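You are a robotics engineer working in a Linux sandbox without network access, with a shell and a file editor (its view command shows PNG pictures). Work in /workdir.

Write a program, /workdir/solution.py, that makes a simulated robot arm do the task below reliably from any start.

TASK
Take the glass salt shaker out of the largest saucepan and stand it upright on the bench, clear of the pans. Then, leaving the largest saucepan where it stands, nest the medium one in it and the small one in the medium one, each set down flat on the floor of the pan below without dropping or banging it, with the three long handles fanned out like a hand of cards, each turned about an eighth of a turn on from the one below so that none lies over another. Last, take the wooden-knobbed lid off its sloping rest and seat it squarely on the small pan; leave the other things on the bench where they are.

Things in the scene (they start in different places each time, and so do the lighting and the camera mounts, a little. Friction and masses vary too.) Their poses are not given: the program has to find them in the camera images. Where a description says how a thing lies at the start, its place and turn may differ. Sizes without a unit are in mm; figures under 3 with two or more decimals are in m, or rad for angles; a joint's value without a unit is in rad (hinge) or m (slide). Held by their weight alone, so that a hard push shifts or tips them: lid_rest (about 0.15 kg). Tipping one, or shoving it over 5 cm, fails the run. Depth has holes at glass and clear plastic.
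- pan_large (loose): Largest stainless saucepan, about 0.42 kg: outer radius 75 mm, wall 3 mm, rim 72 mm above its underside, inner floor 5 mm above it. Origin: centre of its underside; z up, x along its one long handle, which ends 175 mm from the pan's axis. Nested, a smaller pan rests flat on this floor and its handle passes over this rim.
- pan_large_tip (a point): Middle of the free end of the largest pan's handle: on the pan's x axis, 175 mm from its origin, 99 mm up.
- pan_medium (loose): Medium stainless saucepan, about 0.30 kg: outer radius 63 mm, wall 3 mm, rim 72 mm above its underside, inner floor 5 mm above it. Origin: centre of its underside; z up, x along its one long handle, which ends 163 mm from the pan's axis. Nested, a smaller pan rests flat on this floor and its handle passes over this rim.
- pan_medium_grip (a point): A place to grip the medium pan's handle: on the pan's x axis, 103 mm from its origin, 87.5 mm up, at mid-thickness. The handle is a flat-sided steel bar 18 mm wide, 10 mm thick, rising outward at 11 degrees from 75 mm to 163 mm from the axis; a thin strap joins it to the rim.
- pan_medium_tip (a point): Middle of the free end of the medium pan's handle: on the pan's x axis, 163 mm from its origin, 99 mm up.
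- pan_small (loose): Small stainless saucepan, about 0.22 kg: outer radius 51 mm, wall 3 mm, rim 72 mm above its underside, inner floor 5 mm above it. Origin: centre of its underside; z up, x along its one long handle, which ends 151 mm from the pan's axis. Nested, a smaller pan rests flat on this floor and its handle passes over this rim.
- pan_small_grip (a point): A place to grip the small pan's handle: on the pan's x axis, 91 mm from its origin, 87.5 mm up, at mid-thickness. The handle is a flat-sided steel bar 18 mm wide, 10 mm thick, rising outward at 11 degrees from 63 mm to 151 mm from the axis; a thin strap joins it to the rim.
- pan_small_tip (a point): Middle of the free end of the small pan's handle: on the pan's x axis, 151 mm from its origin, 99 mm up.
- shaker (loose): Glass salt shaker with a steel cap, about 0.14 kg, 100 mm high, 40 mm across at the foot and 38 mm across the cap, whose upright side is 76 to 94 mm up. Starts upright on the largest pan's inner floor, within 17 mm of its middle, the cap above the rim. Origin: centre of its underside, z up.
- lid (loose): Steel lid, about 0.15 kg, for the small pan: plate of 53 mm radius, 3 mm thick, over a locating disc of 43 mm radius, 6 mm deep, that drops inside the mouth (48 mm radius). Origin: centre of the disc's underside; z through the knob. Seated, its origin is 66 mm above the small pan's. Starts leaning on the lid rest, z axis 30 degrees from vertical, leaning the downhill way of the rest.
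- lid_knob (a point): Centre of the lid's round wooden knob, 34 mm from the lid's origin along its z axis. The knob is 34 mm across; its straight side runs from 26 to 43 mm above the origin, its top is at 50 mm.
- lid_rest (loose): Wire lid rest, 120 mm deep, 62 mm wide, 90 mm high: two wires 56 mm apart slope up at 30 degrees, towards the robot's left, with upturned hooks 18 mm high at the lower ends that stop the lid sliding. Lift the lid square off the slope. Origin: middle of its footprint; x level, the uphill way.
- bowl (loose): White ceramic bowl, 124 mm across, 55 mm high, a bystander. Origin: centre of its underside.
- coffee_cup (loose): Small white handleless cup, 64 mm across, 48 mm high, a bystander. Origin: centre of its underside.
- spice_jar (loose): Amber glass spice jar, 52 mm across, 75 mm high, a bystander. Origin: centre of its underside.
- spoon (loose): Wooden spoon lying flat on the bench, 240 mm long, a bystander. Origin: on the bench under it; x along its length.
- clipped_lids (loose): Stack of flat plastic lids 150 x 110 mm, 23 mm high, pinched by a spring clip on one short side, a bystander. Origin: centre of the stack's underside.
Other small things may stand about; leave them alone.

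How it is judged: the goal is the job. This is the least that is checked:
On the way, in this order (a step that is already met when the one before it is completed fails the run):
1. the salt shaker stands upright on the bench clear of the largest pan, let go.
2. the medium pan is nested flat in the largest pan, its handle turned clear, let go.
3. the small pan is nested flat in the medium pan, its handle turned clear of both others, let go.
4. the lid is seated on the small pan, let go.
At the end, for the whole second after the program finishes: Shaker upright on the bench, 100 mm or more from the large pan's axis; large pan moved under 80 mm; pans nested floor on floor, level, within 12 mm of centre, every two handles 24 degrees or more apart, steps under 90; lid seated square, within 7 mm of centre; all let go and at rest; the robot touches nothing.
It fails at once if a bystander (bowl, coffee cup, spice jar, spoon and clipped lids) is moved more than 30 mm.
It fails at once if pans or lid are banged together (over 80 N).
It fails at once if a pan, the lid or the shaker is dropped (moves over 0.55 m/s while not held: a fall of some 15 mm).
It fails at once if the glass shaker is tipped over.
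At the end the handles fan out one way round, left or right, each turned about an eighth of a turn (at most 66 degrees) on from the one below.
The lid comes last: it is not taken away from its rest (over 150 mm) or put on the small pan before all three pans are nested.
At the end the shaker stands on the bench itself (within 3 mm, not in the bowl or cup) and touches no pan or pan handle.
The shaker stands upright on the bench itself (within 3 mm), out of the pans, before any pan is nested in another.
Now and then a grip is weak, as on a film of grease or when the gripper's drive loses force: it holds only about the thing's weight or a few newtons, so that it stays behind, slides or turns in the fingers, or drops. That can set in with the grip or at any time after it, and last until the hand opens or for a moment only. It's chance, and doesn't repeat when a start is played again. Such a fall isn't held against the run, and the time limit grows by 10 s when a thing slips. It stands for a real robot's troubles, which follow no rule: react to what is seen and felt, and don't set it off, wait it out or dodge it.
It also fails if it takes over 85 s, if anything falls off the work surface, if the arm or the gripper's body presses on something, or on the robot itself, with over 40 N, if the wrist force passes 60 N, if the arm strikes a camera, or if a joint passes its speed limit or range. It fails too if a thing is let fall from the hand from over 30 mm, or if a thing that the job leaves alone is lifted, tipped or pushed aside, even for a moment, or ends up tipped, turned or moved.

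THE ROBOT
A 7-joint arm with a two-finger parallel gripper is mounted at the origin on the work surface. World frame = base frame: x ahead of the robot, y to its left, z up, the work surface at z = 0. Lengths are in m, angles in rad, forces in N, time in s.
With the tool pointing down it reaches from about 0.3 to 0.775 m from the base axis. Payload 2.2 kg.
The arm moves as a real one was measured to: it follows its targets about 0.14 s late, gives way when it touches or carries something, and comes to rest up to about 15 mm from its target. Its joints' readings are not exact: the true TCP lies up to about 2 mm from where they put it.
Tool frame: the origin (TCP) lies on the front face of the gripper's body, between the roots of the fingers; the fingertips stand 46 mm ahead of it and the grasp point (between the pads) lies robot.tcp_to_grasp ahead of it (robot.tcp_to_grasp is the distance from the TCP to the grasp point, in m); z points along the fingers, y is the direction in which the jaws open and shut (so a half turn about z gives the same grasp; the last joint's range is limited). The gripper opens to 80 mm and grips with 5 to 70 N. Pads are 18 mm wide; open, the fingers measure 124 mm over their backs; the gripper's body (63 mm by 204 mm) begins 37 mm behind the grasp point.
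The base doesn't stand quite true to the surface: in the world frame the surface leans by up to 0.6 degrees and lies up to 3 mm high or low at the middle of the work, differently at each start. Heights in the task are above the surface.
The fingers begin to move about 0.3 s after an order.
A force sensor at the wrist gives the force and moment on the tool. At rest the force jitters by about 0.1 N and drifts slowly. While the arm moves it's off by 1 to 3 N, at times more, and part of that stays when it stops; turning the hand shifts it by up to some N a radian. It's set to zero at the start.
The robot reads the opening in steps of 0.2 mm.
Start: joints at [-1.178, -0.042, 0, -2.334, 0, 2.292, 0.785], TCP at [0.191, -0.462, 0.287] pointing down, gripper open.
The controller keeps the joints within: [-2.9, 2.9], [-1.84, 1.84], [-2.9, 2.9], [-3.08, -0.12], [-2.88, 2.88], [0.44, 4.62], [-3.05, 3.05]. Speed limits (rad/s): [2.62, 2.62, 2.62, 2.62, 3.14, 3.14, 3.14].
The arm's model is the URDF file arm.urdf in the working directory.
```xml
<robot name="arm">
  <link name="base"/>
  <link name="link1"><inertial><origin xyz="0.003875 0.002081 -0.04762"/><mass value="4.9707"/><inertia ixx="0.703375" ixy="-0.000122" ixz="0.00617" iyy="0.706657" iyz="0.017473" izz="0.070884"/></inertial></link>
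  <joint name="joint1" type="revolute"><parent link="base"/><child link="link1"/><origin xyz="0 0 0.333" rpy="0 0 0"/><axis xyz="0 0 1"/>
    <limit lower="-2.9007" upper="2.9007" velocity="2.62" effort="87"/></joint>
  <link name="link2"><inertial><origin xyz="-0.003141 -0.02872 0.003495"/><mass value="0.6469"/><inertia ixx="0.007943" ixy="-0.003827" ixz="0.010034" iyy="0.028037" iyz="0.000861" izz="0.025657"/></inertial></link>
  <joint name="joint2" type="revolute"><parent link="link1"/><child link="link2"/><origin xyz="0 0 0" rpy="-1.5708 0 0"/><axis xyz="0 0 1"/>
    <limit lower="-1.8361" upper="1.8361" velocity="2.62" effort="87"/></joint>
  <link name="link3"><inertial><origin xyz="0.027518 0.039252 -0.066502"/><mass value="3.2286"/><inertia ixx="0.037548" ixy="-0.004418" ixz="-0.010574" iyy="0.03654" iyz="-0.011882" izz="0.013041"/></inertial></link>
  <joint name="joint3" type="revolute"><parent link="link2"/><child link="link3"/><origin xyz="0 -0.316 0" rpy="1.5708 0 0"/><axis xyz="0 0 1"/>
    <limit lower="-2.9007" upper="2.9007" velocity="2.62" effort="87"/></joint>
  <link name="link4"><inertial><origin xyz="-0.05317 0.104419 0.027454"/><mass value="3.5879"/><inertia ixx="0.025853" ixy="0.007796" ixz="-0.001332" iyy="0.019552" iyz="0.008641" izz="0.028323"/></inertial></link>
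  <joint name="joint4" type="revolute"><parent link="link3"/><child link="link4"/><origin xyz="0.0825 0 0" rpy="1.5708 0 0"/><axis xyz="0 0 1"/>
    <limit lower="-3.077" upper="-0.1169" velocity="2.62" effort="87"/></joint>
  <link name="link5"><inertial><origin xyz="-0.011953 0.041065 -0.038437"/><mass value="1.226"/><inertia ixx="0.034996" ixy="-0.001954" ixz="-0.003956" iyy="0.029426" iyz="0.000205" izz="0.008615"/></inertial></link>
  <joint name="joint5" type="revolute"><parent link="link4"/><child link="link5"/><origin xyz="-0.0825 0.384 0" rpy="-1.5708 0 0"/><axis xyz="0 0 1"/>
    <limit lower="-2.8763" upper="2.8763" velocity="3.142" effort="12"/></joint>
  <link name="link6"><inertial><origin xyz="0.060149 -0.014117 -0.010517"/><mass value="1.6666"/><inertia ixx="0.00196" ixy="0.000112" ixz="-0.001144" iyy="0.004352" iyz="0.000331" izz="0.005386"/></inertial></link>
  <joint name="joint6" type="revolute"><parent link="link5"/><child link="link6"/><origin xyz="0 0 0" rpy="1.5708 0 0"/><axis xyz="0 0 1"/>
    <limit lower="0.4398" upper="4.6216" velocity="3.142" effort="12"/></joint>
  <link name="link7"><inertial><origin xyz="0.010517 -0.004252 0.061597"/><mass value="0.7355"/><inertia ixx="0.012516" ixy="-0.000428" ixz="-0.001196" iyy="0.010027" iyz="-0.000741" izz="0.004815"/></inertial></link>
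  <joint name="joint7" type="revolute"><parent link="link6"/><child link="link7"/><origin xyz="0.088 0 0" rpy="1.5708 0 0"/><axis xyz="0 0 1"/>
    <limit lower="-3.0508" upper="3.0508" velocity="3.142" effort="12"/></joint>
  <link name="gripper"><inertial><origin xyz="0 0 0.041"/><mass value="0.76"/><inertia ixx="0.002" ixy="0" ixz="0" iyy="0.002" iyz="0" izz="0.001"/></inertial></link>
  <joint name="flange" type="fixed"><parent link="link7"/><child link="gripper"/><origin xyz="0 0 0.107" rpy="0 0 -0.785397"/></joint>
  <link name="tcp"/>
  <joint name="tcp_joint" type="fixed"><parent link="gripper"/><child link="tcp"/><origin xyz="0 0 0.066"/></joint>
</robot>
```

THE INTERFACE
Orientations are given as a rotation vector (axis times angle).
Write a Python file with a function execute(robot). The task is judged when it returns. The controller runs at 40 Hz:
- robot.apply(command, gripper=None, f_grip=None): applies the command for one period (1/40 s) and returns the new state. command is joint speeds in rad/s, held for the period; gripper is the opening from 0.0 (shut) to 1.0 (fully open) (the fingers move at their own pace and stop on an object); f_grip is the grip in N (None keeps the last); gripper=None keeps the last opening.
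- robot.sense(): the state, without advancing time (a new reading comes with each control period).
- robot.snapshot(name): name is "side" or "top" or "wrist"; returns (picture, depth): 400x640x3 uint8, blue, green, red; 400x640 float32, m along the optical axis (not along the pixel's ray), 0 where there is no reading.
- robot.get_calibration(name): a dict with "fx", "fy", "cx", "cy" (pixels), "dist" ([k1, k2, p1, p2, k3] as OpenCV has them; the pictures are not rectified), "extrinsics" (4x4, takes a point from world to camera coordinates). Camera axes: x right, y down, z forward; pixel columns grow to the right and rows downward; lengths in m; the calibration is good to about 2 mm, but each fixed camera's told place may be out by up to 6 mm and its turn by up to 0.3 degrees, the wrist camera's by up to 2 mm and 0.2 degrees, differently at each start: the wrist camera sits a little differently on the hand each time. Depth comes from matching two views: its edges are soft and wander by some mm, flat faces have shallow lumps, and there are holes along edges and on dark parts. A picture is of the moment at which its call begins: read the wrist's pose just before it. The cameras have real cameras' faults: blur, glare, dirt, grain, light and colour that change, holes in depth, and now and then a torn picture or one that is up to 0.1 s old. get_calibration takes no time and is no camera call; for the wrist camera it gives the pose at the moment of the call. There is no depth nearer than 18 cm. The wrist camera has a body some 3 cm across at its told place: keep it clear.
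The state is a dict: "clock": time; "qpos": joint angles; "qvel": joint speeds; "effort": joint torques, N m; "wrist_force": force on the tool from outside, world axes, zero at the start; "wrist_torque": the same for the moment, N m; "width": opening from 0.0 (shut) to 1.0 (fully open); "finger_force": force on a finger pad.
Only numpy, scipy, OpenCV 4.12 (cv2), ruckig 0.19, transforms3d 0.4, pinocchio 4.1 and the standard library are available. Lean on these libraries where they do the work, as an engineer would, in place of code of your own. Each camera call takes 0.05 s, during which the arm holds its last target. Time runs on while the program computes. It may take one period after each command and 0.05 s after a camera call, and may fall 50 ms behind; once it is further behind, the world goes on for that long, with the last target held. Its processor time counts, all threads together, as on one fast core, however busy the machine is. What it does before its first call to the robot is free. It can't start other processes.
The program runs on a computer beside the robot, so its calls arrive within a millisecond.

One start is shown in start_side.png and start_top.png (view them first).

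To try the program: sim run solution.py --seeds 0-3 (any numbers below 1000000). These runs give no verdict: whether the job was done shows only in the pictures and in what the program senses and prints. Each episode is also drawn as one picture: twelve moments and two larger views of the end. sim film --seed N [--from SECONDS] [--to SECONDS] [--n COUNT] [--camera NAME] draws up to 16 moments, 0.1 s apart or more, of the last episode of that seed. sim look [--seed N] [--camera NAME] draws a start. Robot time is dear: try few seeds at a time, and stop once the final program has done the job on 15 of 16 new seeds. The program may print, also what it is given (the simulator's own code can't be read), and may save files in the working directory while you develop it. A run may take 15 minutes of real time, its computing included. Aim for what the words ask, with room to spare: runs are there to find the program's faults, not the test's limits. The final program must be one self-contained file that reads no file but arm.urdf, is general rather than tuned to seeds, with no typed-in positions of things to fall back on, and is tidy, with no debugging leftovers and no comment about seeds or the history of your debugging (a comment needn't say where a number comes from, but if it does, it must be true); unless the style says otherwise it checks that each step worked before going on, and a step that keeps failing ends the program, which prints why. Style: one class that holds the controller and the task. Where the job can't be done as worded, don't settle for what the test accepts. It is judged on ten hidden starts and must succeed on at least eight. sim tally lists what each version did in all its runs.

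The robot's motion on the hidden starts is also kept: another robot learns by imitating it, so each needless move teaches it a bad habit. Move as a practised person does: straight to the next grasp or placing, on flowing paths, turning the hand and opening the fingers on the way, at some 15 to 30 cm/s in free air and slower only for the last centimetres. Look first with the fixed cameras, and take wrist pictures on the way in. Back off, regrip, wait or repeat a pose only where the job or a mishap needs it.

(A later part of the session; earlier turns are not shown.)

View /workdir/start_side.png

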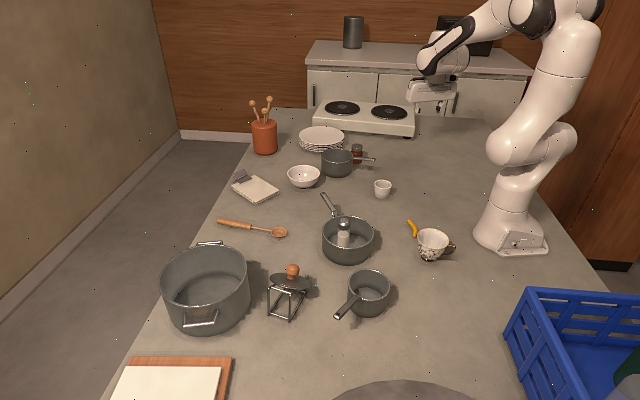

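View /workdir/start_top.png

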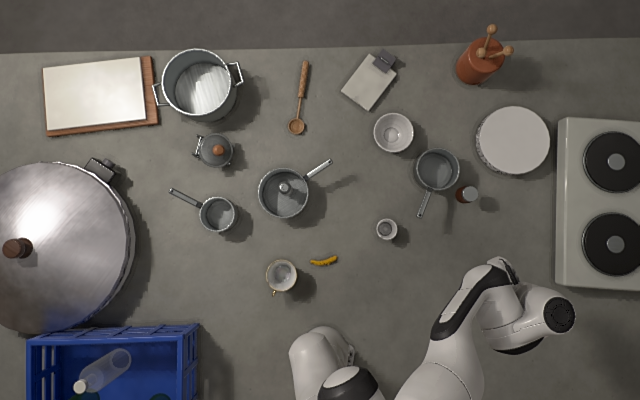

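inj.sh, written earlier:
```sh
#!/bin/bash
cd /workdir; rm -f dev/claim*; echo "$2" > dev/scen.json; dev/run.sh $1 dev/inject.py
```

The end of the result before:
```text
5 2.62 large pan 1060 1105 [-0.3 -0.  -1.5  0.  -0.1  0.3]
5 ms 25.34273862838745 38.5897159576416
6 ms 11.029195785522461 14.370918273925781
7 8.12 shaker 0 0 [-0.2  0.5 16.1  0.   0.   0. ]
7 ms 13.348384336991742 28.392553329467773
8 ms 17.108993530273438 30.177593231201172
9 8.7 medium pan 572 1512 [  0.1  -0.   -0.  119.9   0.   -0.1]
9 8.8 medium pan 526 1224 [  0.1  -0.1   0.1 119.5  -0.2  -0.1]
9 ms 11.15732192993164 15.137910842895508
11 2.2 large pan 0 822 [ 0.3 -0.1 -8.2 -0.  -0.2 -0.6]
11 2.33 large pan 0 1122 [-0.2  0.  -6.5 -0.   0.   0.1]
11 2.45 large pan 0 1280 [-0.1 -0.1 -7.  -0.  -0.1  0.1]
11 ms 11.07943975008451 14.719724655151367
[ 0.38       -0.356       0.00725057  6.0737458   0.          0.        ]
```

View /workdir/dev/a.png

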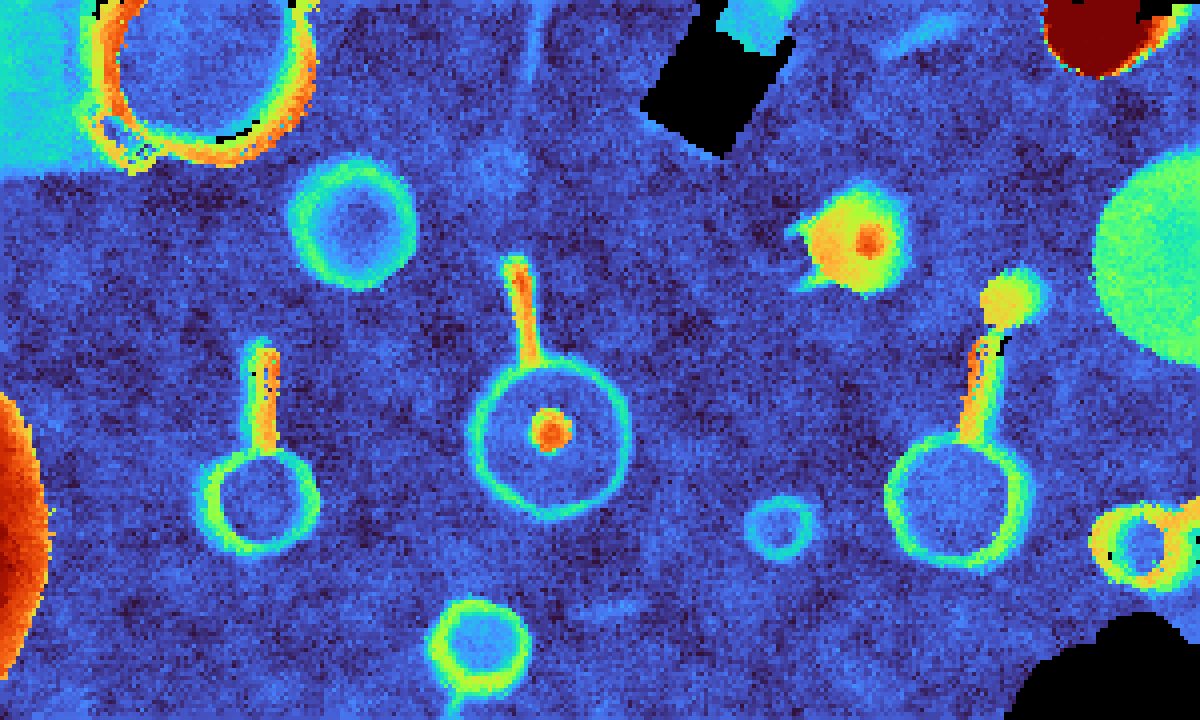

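```bash
cd /workdir; PYTHONPATH=dev python3 - <<'E'
from ed import *
rep("        heights = np.where(heights > -1, heights, ndimage.maximum_filter(heights, 3))\n","        heights = ndimage.grey_closing(heights, 3)\n")
save()
E
cat > dev/t7.py <<'E'
import sys,time; sys.path.insert(0,'.')
import solution
from solution import *
from armsim import Fake
np.set_printoptions(precision=1,suppress=True,linewidth=220)
def spy(m,key):
    m=sorted(m,key=key)[::-1]; b=m[0]; o=[x[0] for x in m[1:] if x[1] is None or np.linalg.norm(x[1][:2]-b[1][:2])>.03]; print(f'{b[0]:.2f}/{o[0]:.2f}',(b[1]*[1e3,1e3,1e3,57.3,0,0])[[0,1,3]],end=' '); return b
import builtins
solution.max=lambda *a,**k: spy(a[0],k['key']) if 'key' in k else builtins.max(*a,**k)
for k in range(10):
    r=Fake(k); r.apply=lambda *a:0; c=PanNester(r); c.survey(); print(len(c.clutter))
E
python3 dev/t7.py
```

```text
0.59/0.00 [552.  20.  82.] 0.66/0.21 [ 524. -288.  104.] 0.70/0.17 [420. 412. 248.] 1.00/0.00 [548.  20.   0.] 0.90/0.00 [ 696.  -147.5  -90. ] 5924
0.61/0.00 [612.  20.  94.] 0.67/0.25 [404. 336. 306.] 0.62/0.06 [ 488. -276.  186.] 1.00/0.00 [620.   8.   0.] 1.00/0.50 [603.8 277.2 -60. ] 6201
0.58/0.00 [572.  16. 242.] 0.67/0.23 [ 564. -332.  194.] 0.74/0.16 [376. 324.  66.] 1.00/0.00 [552.  16.   0.] 0.93/0.00 [ 664.3  248.1 -100. ] 6268
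0.60/0.00 [504. -64. 264.] 0.65/0.18 [ 440. -268.  210.] 0.69/0.14 [408. 248.  70.] 1.00/0.00 [504. -68.   0.] 0.87/0.00 [ 643.6 -273.   -70. ] 5782
0.60/0.00 [524. 176. 308.] 0.71/0.17 [308. 384. 328.] 0.70/0.12 [ 276. -336.  318.] 1.00/0.00 [540. 176.   0.] 0.97/0.00 [ 680.3  156.1 -100. ] 5484
0.63/0.00 [464.  32. 352.] 0.66/0.14 [ 388. -312.  348.] 0.67/0.08 [376. 360.  18.] 1.00/0.00 [452.  28.   0.] 0.97/0.00 [ 628.  -231.5  -90. ] 6165
0.58/0.00 [556. 120. 228.] 0.67/0.22 [412. 240. 144.] 0.67/0.14 [ 480. -368.   24.] 1.00/0.00 [572. 128.   0.] 0.83/0.00 [ 660.  -223.5  -90. ] 6317
0.58/0.00 [452.   4. 314.] 0.67/0.18 [ 352. -288.   26.] 0.66/0.23 [560. 372. 204.] 1.00/0.00 [452.   8.   0.] 0.97/0.00 [ 528.  -363.5  -90. ] 6421
0.59/0.00 [440.  44.  14.] 0.66/0.21 [ 380. -356.  348.] 0.68/0.12 [380. 336. 356.] 1.00/0.00 [444.  46.   0.] 0.93/0.47 [ 627.8 -254.8  -60. ] 6424
0.56/0.00 [436.  12.  48.] 0.66/0.17 [ 360. -316.  320.] 0.66/0.03 [384. 396.  30.] 1.00/0.00 [440.  36.   0.] 0.90/0.43 [663.8 241.2 -60. ] 5419
```

```bash
cd /workdir; rm runs/r{1,2,3,4,12}.pkl; for k in 1 2 3 4 12; do touch runs/r$k.pkl; done; PYTHONPATH=dev python3 - <<'E'
from ed import *
rep("if score < 0.2:","if score < 0.28:")
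rep('''            if len(places) >= 10:
                matches.append((1.0, pose_at(np.median(places, axis=0), FLOOR)))
''','''            # If the cap gives no depth, the wrist camera will find it near the pan's middle.
            xy = np.median(places, axis=0) if len(places) >= 10 else self.large.pose[:2]
            matches.append((1.0, pose_at(xy, FLOOR)))
''')
save()
E
dev/inj.sh 5-8 '[[["medium pan","grease",0],["lid","drop",1.3]],[["small pan","grease",1.2],["medium pan","blip",1.1]],[["medium pan","grease",1.0],["lid","drop",2.0]],[["small pan","drop",1.4],["medium pan","blip",1.9]]]'
```

```text
seed 5: ran (41.26 s, 1.18 s of it while the program computed)
  peaks (forces smoothed over 0.04 s; joint_speed as a share of its limit): {'wrist_N': 5.05, 'joint_speed': 0.56}
  printed:
    scenario [['small pan', 'drop', 1.4], ['medium pan', 'blip', 1.9]]
    At 11.4 s the medium pan turned in the fingers.
    At 29.2 s the small pan slipped out of the fingers.
    record 14 pics 32 final (from large): [ 0.7 -0.3  8.5 41.4] [-0.8 -1.8 10.3 82. ] [ 168.8 -114.7   -1.1   10. ] [ -0.2  -0.9  75.7 -90. ]
seed 6: ran (61.46 s, 2.01 s of it while the program computed)
  peaks (forces smoothed over 0.04 s; joint_speed as a share of its limit): {'wrist_N': 10.22, 'joint_speed': 0.71}
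  printed:
    scenario [['small pan', 'grease', 1.2], ['medium pan', 'blip', 1.1]]
    At 10.6 s the medium pan turned in the fingers.
    At 20.5 s the medium pan was in the fingers' way.
    At 25.9 s the medium pan was held too weakly.
    At 40.1 s the small pan turned in the fingers.
    record 16 pics 49 final (from large): [ -1.4  -0.2   4.3 -46.1] [ -0.7  -1.6   8.9 -90.5] [ 104.8 -197.5   -2.3   81.8] [  0.3  -2.1  74.8 -52.6]
seed 7: ran (49.53 s, 0.76 s of it while the program computed)
  peaks (forces smoothed over 0.04 s; joint_speed as a share of its limit): {'wrist_N': 47.97, 'joint_speed': 0.7}
  printed:
    scenario [['medium pan', 'grease', 1.0], ['lid', 'drop', 2.0]]
    At 11.1 s the medium pan turned in the fingers.
    At 37.0 s the lid slipped out of the fingers.
    At 40.6 s the lid was in the fingers' way.
    At 43.5 s the lid was in the fingers' way.
    At 46.1 s the lid was in the fingers' way.
    Stopped: the lid was in the fingers' way, after 4 tries.
    record 15 pics 53 final (from large): [  1.2  -1.1   4.6 -44.7] [  1.5   0.4  10.3 -87.5] [-19.4 163.8   0.7 132.2] [-8.2 -8.5  1.6 32.1]
seed 8: ran (41.53 s, 1.07 s of it while the program computed)
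  peaks (forces smoothed over 0.04 s; joint_speed as a share of its limit): {'wrist_N': 5.18, 'joint_speed': 0.75}
  printed:
    scenario [['medium pan', 'grease', 0], ['lid', 'drop', 1.3]]
    At 10.5 s the medium pan turned in the fingers.
    At 31.4 s the lid slipped out of the fingers.
    record 13 pics 36 final (from large): [ -0.1   0.6   5.8 -45.7] [ -1.1   0.5  11.3 -89. ] [ 185.4 -157.7    0.2  -14. ] [ -2.4   0.5  76.2 -87. ]
seed 5 drawn, picture: /workdir/pics/film_28_5.png
seed 6 drawn, picture: /workdir/pics/film_28_6.png
seed 7 drawn, picture: /workdir/pics/film_28_7.png
seed 8 drawn, picture: /workdir/pics/film_28_8.png
4 run
```

```bash
cd /workdir; for k in 14 16 15; do echo == $k; awk '/search/{print last} {last=$0} !/ fit /||/0, \(\[/&&0{print}' ev/r$k.txt | grep -v "secure\|withdraw\|carry_path\|free_spot" | tail -n +7| cut -c1-170; done; sim film --seed 7 --from 36.4 --to 41 --n 16 --camera wrist;  sim film --seed 6 --from 10.3 --to 27 --n 16 --camera wrist; sim film --seed 7 --from 10.9 --to 15.4 --n 16 --camera side
```

```text
== 14
  7.88-  9.60 pick ['medium pan'] 195ms 
  9.88- 11.38 follow [] 77ms EXC
 11.88- 13.70 follow [] 116ms 
 15.25- 17.50 follow [] 148ms 
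 13.70- 17.62 lay_down ['medium pan'] 245ms 
 11.65- 17.62 put_aside ['medium pan'] 407ms 
 19.48- 19.48 fit ['medium pan'] 15ms (1463, ([ 471.8, -185.2,   -2. ,  378.3,    0.2,    0. ]))
 19.48- 19.48 search ['medium pan'] 40ms 
 11.38- 19.68 recover ['medium pan'] 638ms 
 19.68- 19.78 plan [] 205ms (np.float64(45.0), [([18.3, 35. ]), ([16., 80.]), ([90., 90.])])
 19.78- 21.16 pick ['medium pan'] 140ms 
 21.43- 22.71 follow [] 69ms 
 22.71- 23.98 lower ['medium pan'] 65ms (None, ([0.2, 0.4, 3.5]))
 24.01- 24.01 plan [] 42ms (np.float64(45.0), [([16., 80.]), ([90., 90.])])
 25.36- 27.13 pick ['small pan'] 135ms 
 27.41- 28.76 follow [] 75ms 
 28.76- 29.23 lower ['small pan'] 30ms ('EXC', ([-12.5, 258.9,  92. ]))
 31.63- 31.63 fit ['small pan'] 12ms (1021, ([462.7,  31.8,   9.4,  72.3,   0.4,   0. ]))
 31.63- 31.63 search ['small pan'] 31ms 
 29.23- 32.03 recover ['small pan'] 299ms 
 32.03- 32.03 plan [] 47ms (np.float64(45.0), [([90., 90.])])
 32.03- 34.98 pick ['lid'] 355ms 
 35.26- 37.41 follow [] 163ms 
 37.41- 38.48 lower ['lid'] 54ms (None, ([-0.6, -0.1, -1.8]))
== 16
  7.79-  9.17 pick ['medium pan'] 155ms 
  9.44- 10.62 follow [] 71ms EXC
 11.12- 11.99 follow [] 64ms 
 12.54- 15.44 follow [] 160ms 
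 11.99- 16.39 lay_down ['medium pan'] 256ms 
 10.89- 16.39 put_aside ['medium pan'] 355ms 
 18.24- 18.24 fit ['medium pan'] 20ms (1474, ([ 420.3, -189.8,   35.7,  -34.9,   11.8,   28.6]))
 18.24- 18.24 search ['medium pan'] 54ms 
 10.62- 18.64 recover ['medium pan'] 686ms 
 18.64- 18.96 plan [] 556ms (np.float64(-45.0), [([-34.7, -92.5]), ([26. , 42.5]), ([45., 45.])])
 18.96- 20.51 pick ['medium pan'] 163ms EXC
 22.66- 22.66 fit ['medium pan'] 10ms (1478, ([ 424.3, -191.8,   33.8,  -35.6,   11.8,   26.9]))
 22.66- 22.66 search ['medium pan'] 26ms 
 20.51- 23.06 recover ['medium pan'] 305ms 
 23.06- 23.30 plan [] 349ms (np.float64(-45.0), [([-35.4, -92.4]), ([26. , 42.6]), ([45., 45.])])
 23.30- 25.05 pick ['medium pan'] 123ms 
 25.32- 25.85 follow [] 28ms EXC
 26.12- 27.38 follow [] 73ms 
 27.73- 28.10 follow [] 19ms 
 27.38- 28.43 lay_down ['medium pan'] 61ms 
 26.12- 28.43 put_aside ['medium pan'] 153ms 
 30.25- 30.25 fit ['medium pan'] 10ms (1477, ([ 464.1, -214.3,    5.1,  -35.7,    0.3,    0.5]))
 30.25- 30.25 search ['medium pan'] 25ms 
 25.85- 30.65 recover ['medium pan'] 388ms 
 30.65- 30.98 plan [] 352ms (np.float64(-45.0), [([-35.9, -92.4]), ([26. , 42.6]), ([45., 45.])])
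 30.98- 32.36 pick ['medium pan'] 149ms 
 32.63- 33.71 follow [] 93ms 
 33.71- 35.13 lower ['medium pan'] 112ms (None, ([-0.4,  0.3, -0.6]))
 35.16- 35.22 plan [] 65ms (np.float64(-45.0), [([26. , 42.6]), ([45., 45.])])
 36.42- 38.59 pick ['small pan'] 207ms 
 38.88- 40.12 follow [] 96ms EXC
 40.62- 41.52 follow [] 69ms 
 42.25- 45.05 follow [] 212ms 
 41.52- 45.17 lay_down ['small pan'] 288ms 
 40.40- 45.17 put_aside ['small pan'] 404ms 
 47.00- 47.00 fit ['small pan'] 17ms (737, ([405.4, 153.4,   6. , 215.3,   0.1,   0.3]))
 47.00- 47.00 search ['small pan'] 44ms 
 40.12- 47.40 recover ['small pan'] 774ms 
 47.40- 47.40 plan [] 43ms (np.float64(-45.0), [([35.3, 41.5]), ([45., 45.])])
 47.40- 48.77 pick ['small pan'] 190ms 
 49.05- 50.05 follow [] 81ms 
 50.05- 51.38 lower ['small pan'] 103ms (None, ([-0.2, -0.8, -0.8]))
 51.40- 51.40 plan [] 26ms (np.float64(-45.0), [([45., 45.])])
 52.67- 54.88 pick ['lid'] 231ms 
 55.15- 57.45 follow [] 160ms 
 57.45- 58.58 lower ['lid'] 86ms (None, ([-0.1,  0.3, -0.7]))
== 15
  8.25-  9.75 pick ['medium pan'] 128ms 
 10.03- 11.07 follow [] 68ms EXC
 11.55- 12.43 follow [] 55ms 
 13.35- 16.25 follow [] 145ms 
 12.43- 16.50 lay_down ['medium pan'] 230ms 
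 11.35- 16.50 put_aside ['medium pan'] 311ms 
 18.32- 18.32 fit ['medium pan'] 14ms (1149, ([367.9, 209.4,   3.2, 167.6,   0.5,  -0.3]))
 18.32- 18.32 search ['medium pan'] 39ms 
 11.07- 18.52 recover ['medium pan'] 521ms 
 18.52- 18.63 plan [] 123ms (np.float64(-45.0), [([-12.3,   2.8]), ([ 24. , 137.8]), ([135., 135.])])
 18.63- 20.01 pick ['medium pan'] 120ms 
 20.28- 21.48 follow [] 59ms 
 21.48- 22.83 lower ['medium pan'] 79ms (None, ([ 0.3, -0.9, -0.9]))
 22.86- 22.86 plan [] 42ms (np.float64(-45.0), [([ 24. , 137.8]), ([135., 135.])])
 24.23- 26.41 pick ['small pan'] 164ms 
 26.68- 28.98 follow [] 119ms 
 28.98- 30.28 lower ['small pan'] 72ms (None, ([-0.2,  0.4,  1.2]))
 30.31- 30.31 plan [] 26ms (np.float64(-45.0), [([135., 135.])])
 31.63- 34.28 pick ['lid'] 193ms 
 34.56- 36.88 follow [] 115ms 
 36.88- 36.96 lower ['lid'] 5ms ('EXC', ([  96. , -378.3,   36. ]))
 39.36- 39.36 fit ['lid'] 16ms (373, ([ 548.5,  108.6,    4.9, -100.1,    4.7,   -1.1]))
 39.36- 39.36 search ['lid'] 40ms 
 36.96- 39.56 recover ['lid'] 256ms 
 39.56- 39.56 plan [] 38ms (np.float64(-45.0), [([157.5, 157.5])])
 39.56- 40.63 pick ['lid'] 176ms EXC
 42.16- 42.16 fit ['lid'] 20ms (387, ([ 555.2,  111.7,    5.6, -100.1,    3.6,   -1.3]))
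 42.16- 42.16 search ['lid'] 50ms 
 40.63- 42.56 recover ['lid'] 304ms 
 42.56- 42.56 plan [] 25ms (np.float64(-45.0), [([180., 180.])])
 42.56- 43.46 pick ['lid'] 151ms EXC
 44.86- 44.86 fit ['lid'] 20ms (353, ([ 554.6,  112.2,    5.5, -100.1,    4.1,   -1.2]))
 44.86- 44.86 search ['lid'] 53ms 
 43.46- 45.26 recover ['lid'] 325ms 
 45.26- 45.26 plan [] 39ms (np.float64(-45.0), [([180., 180.])])
 45.26- 46.13 pick ['lid'] 103ms EXC
 47.66- 47.66 fit ['lid'] 13ms (255, ([ 551.7,  111.9,    5.5, -100.1,    3.7,   -2.1]))
 47.66- 47.66 search ['lid'] 41ms 
 46.13- 48.16 recover ['lid'] 367ms 
picture: /workdir/pics/part_3_7.png
picture: /workdir/pics/part_4_6.png
picture: /workdir/pics/part_5_7.png
```

View /workdir/pics/part_3_7.png

View /workdir/pics/part_4_6.png

View /workdir/pics/part_5_7.png

```bash
cd /workdir; python3 dev/plot.py 16 10 27; cp dev/a.png dev/b.png; python3 dev/plot.py 14 11 25
```

View /workdir/dev/b.png

View /workdir/dev/a.png

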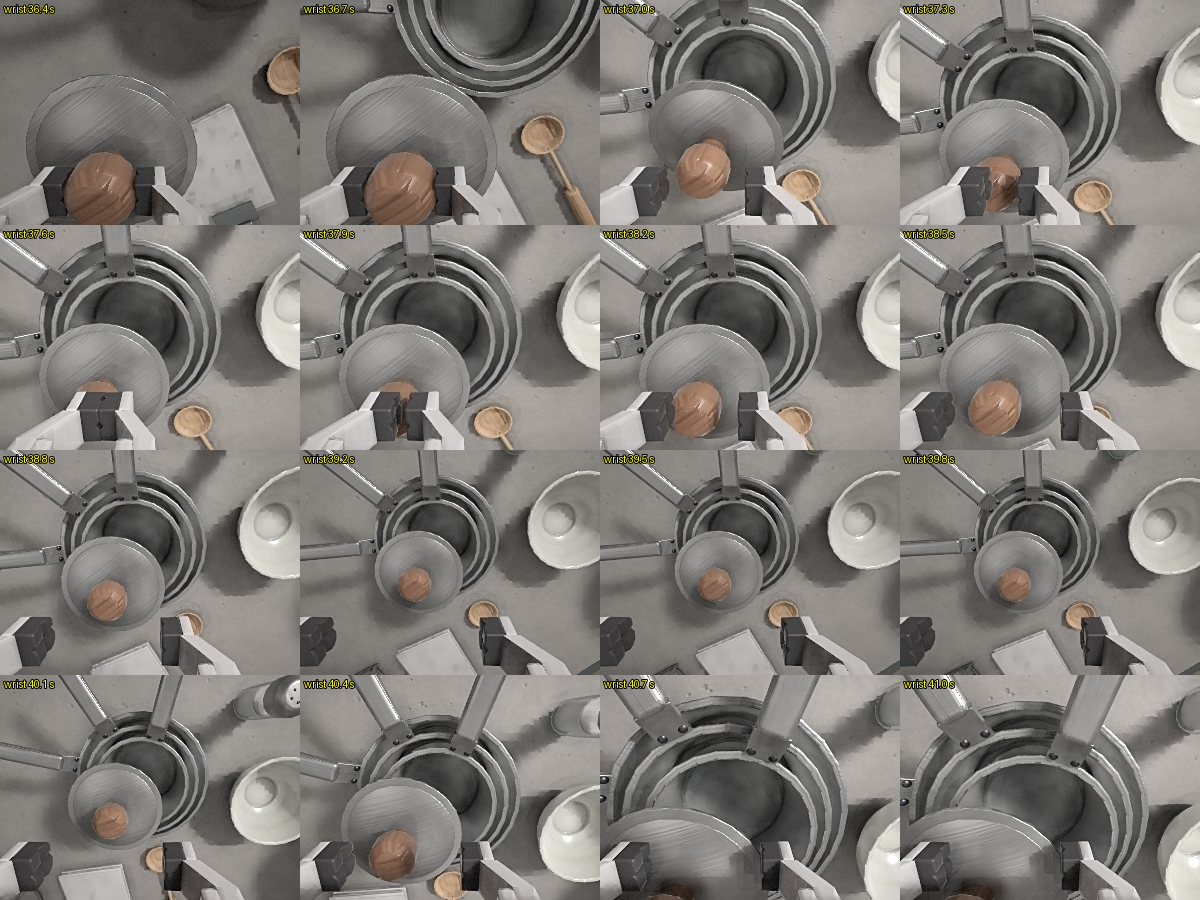

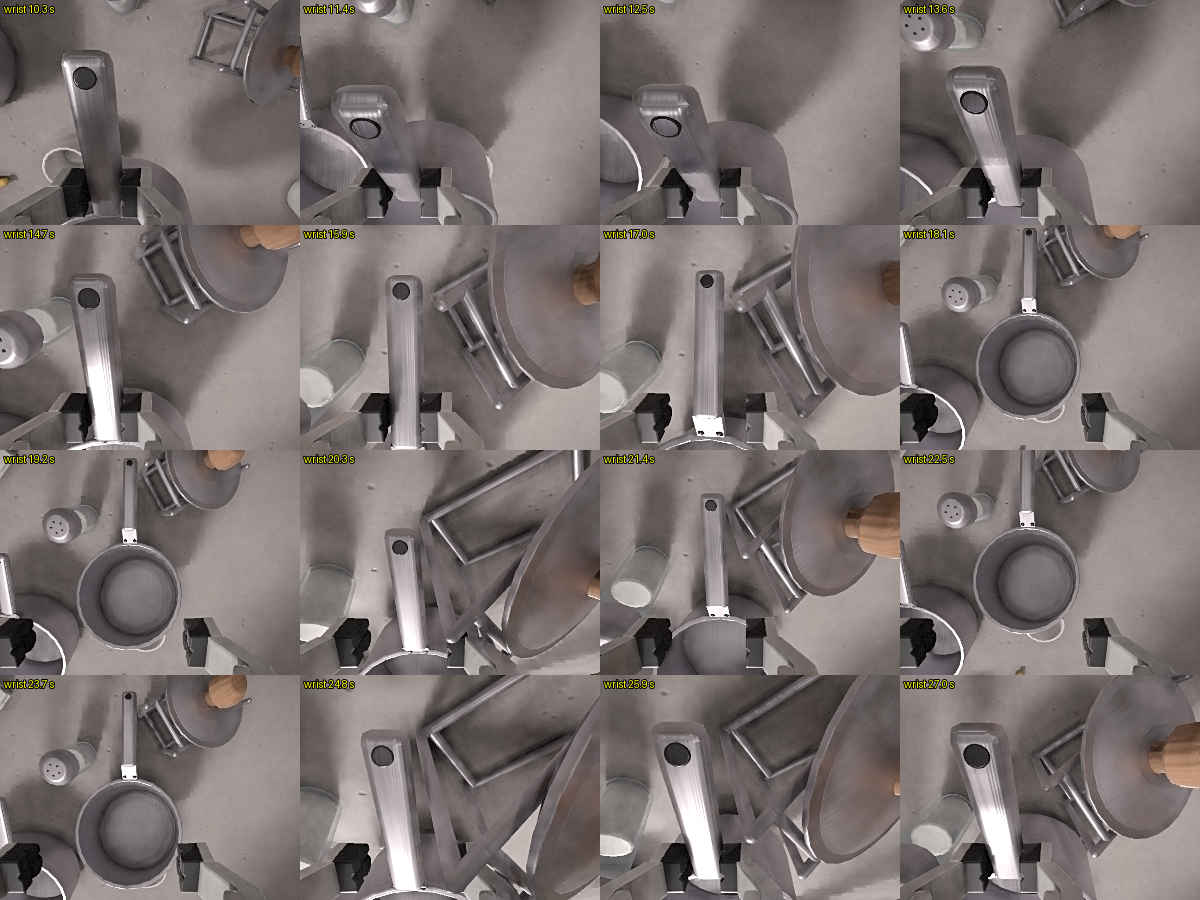

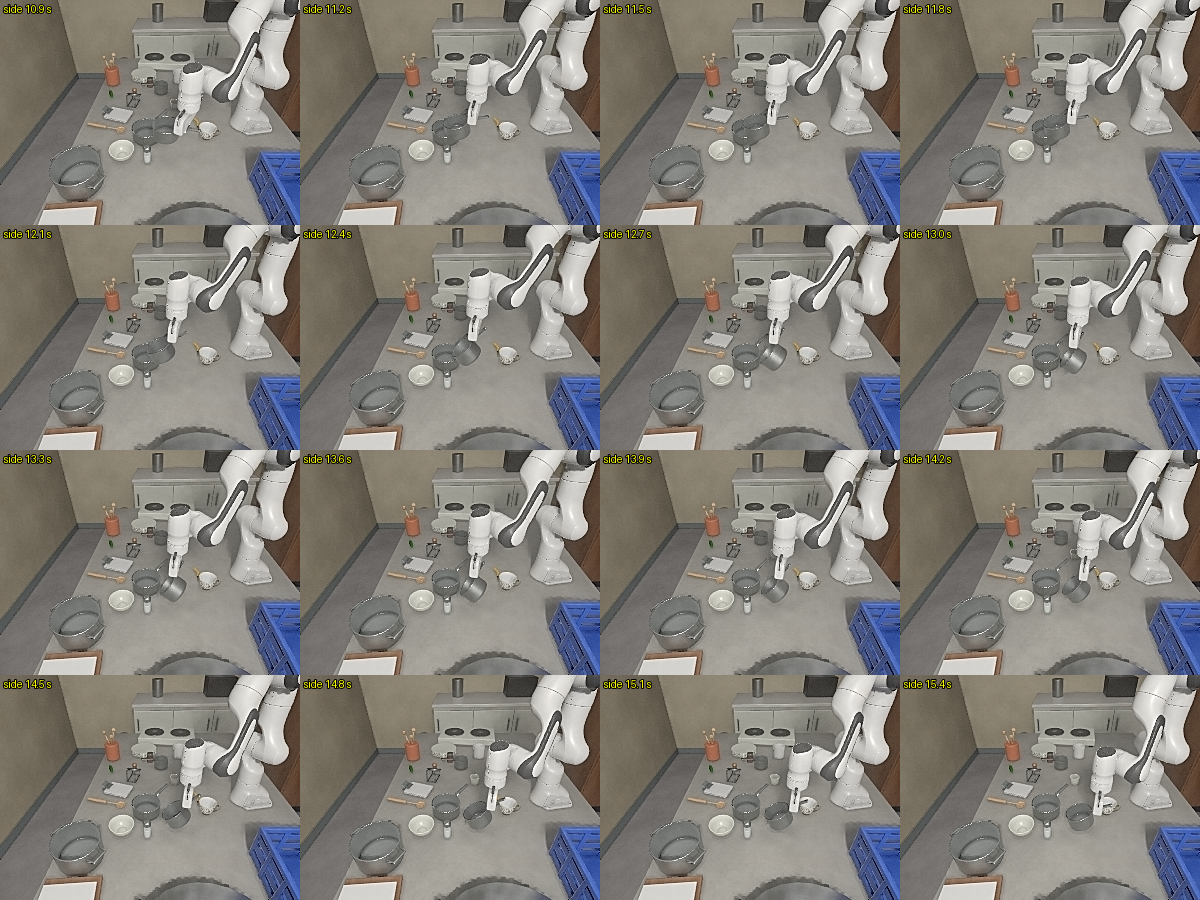

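```text
Traceback (most recent call last):
  File "/workdir/dev/plot.py", line 16, in <module>
    X=int((s-t[0])/(t[-1]-t[0])*W); im[:,X]=220; cv2.putText(im,str(s),(X,198),0,.35,(0,0,0))
                                    ~~^^^^^
IndexError: index 1800 is out of bounds for axis 1 with size 1800
```

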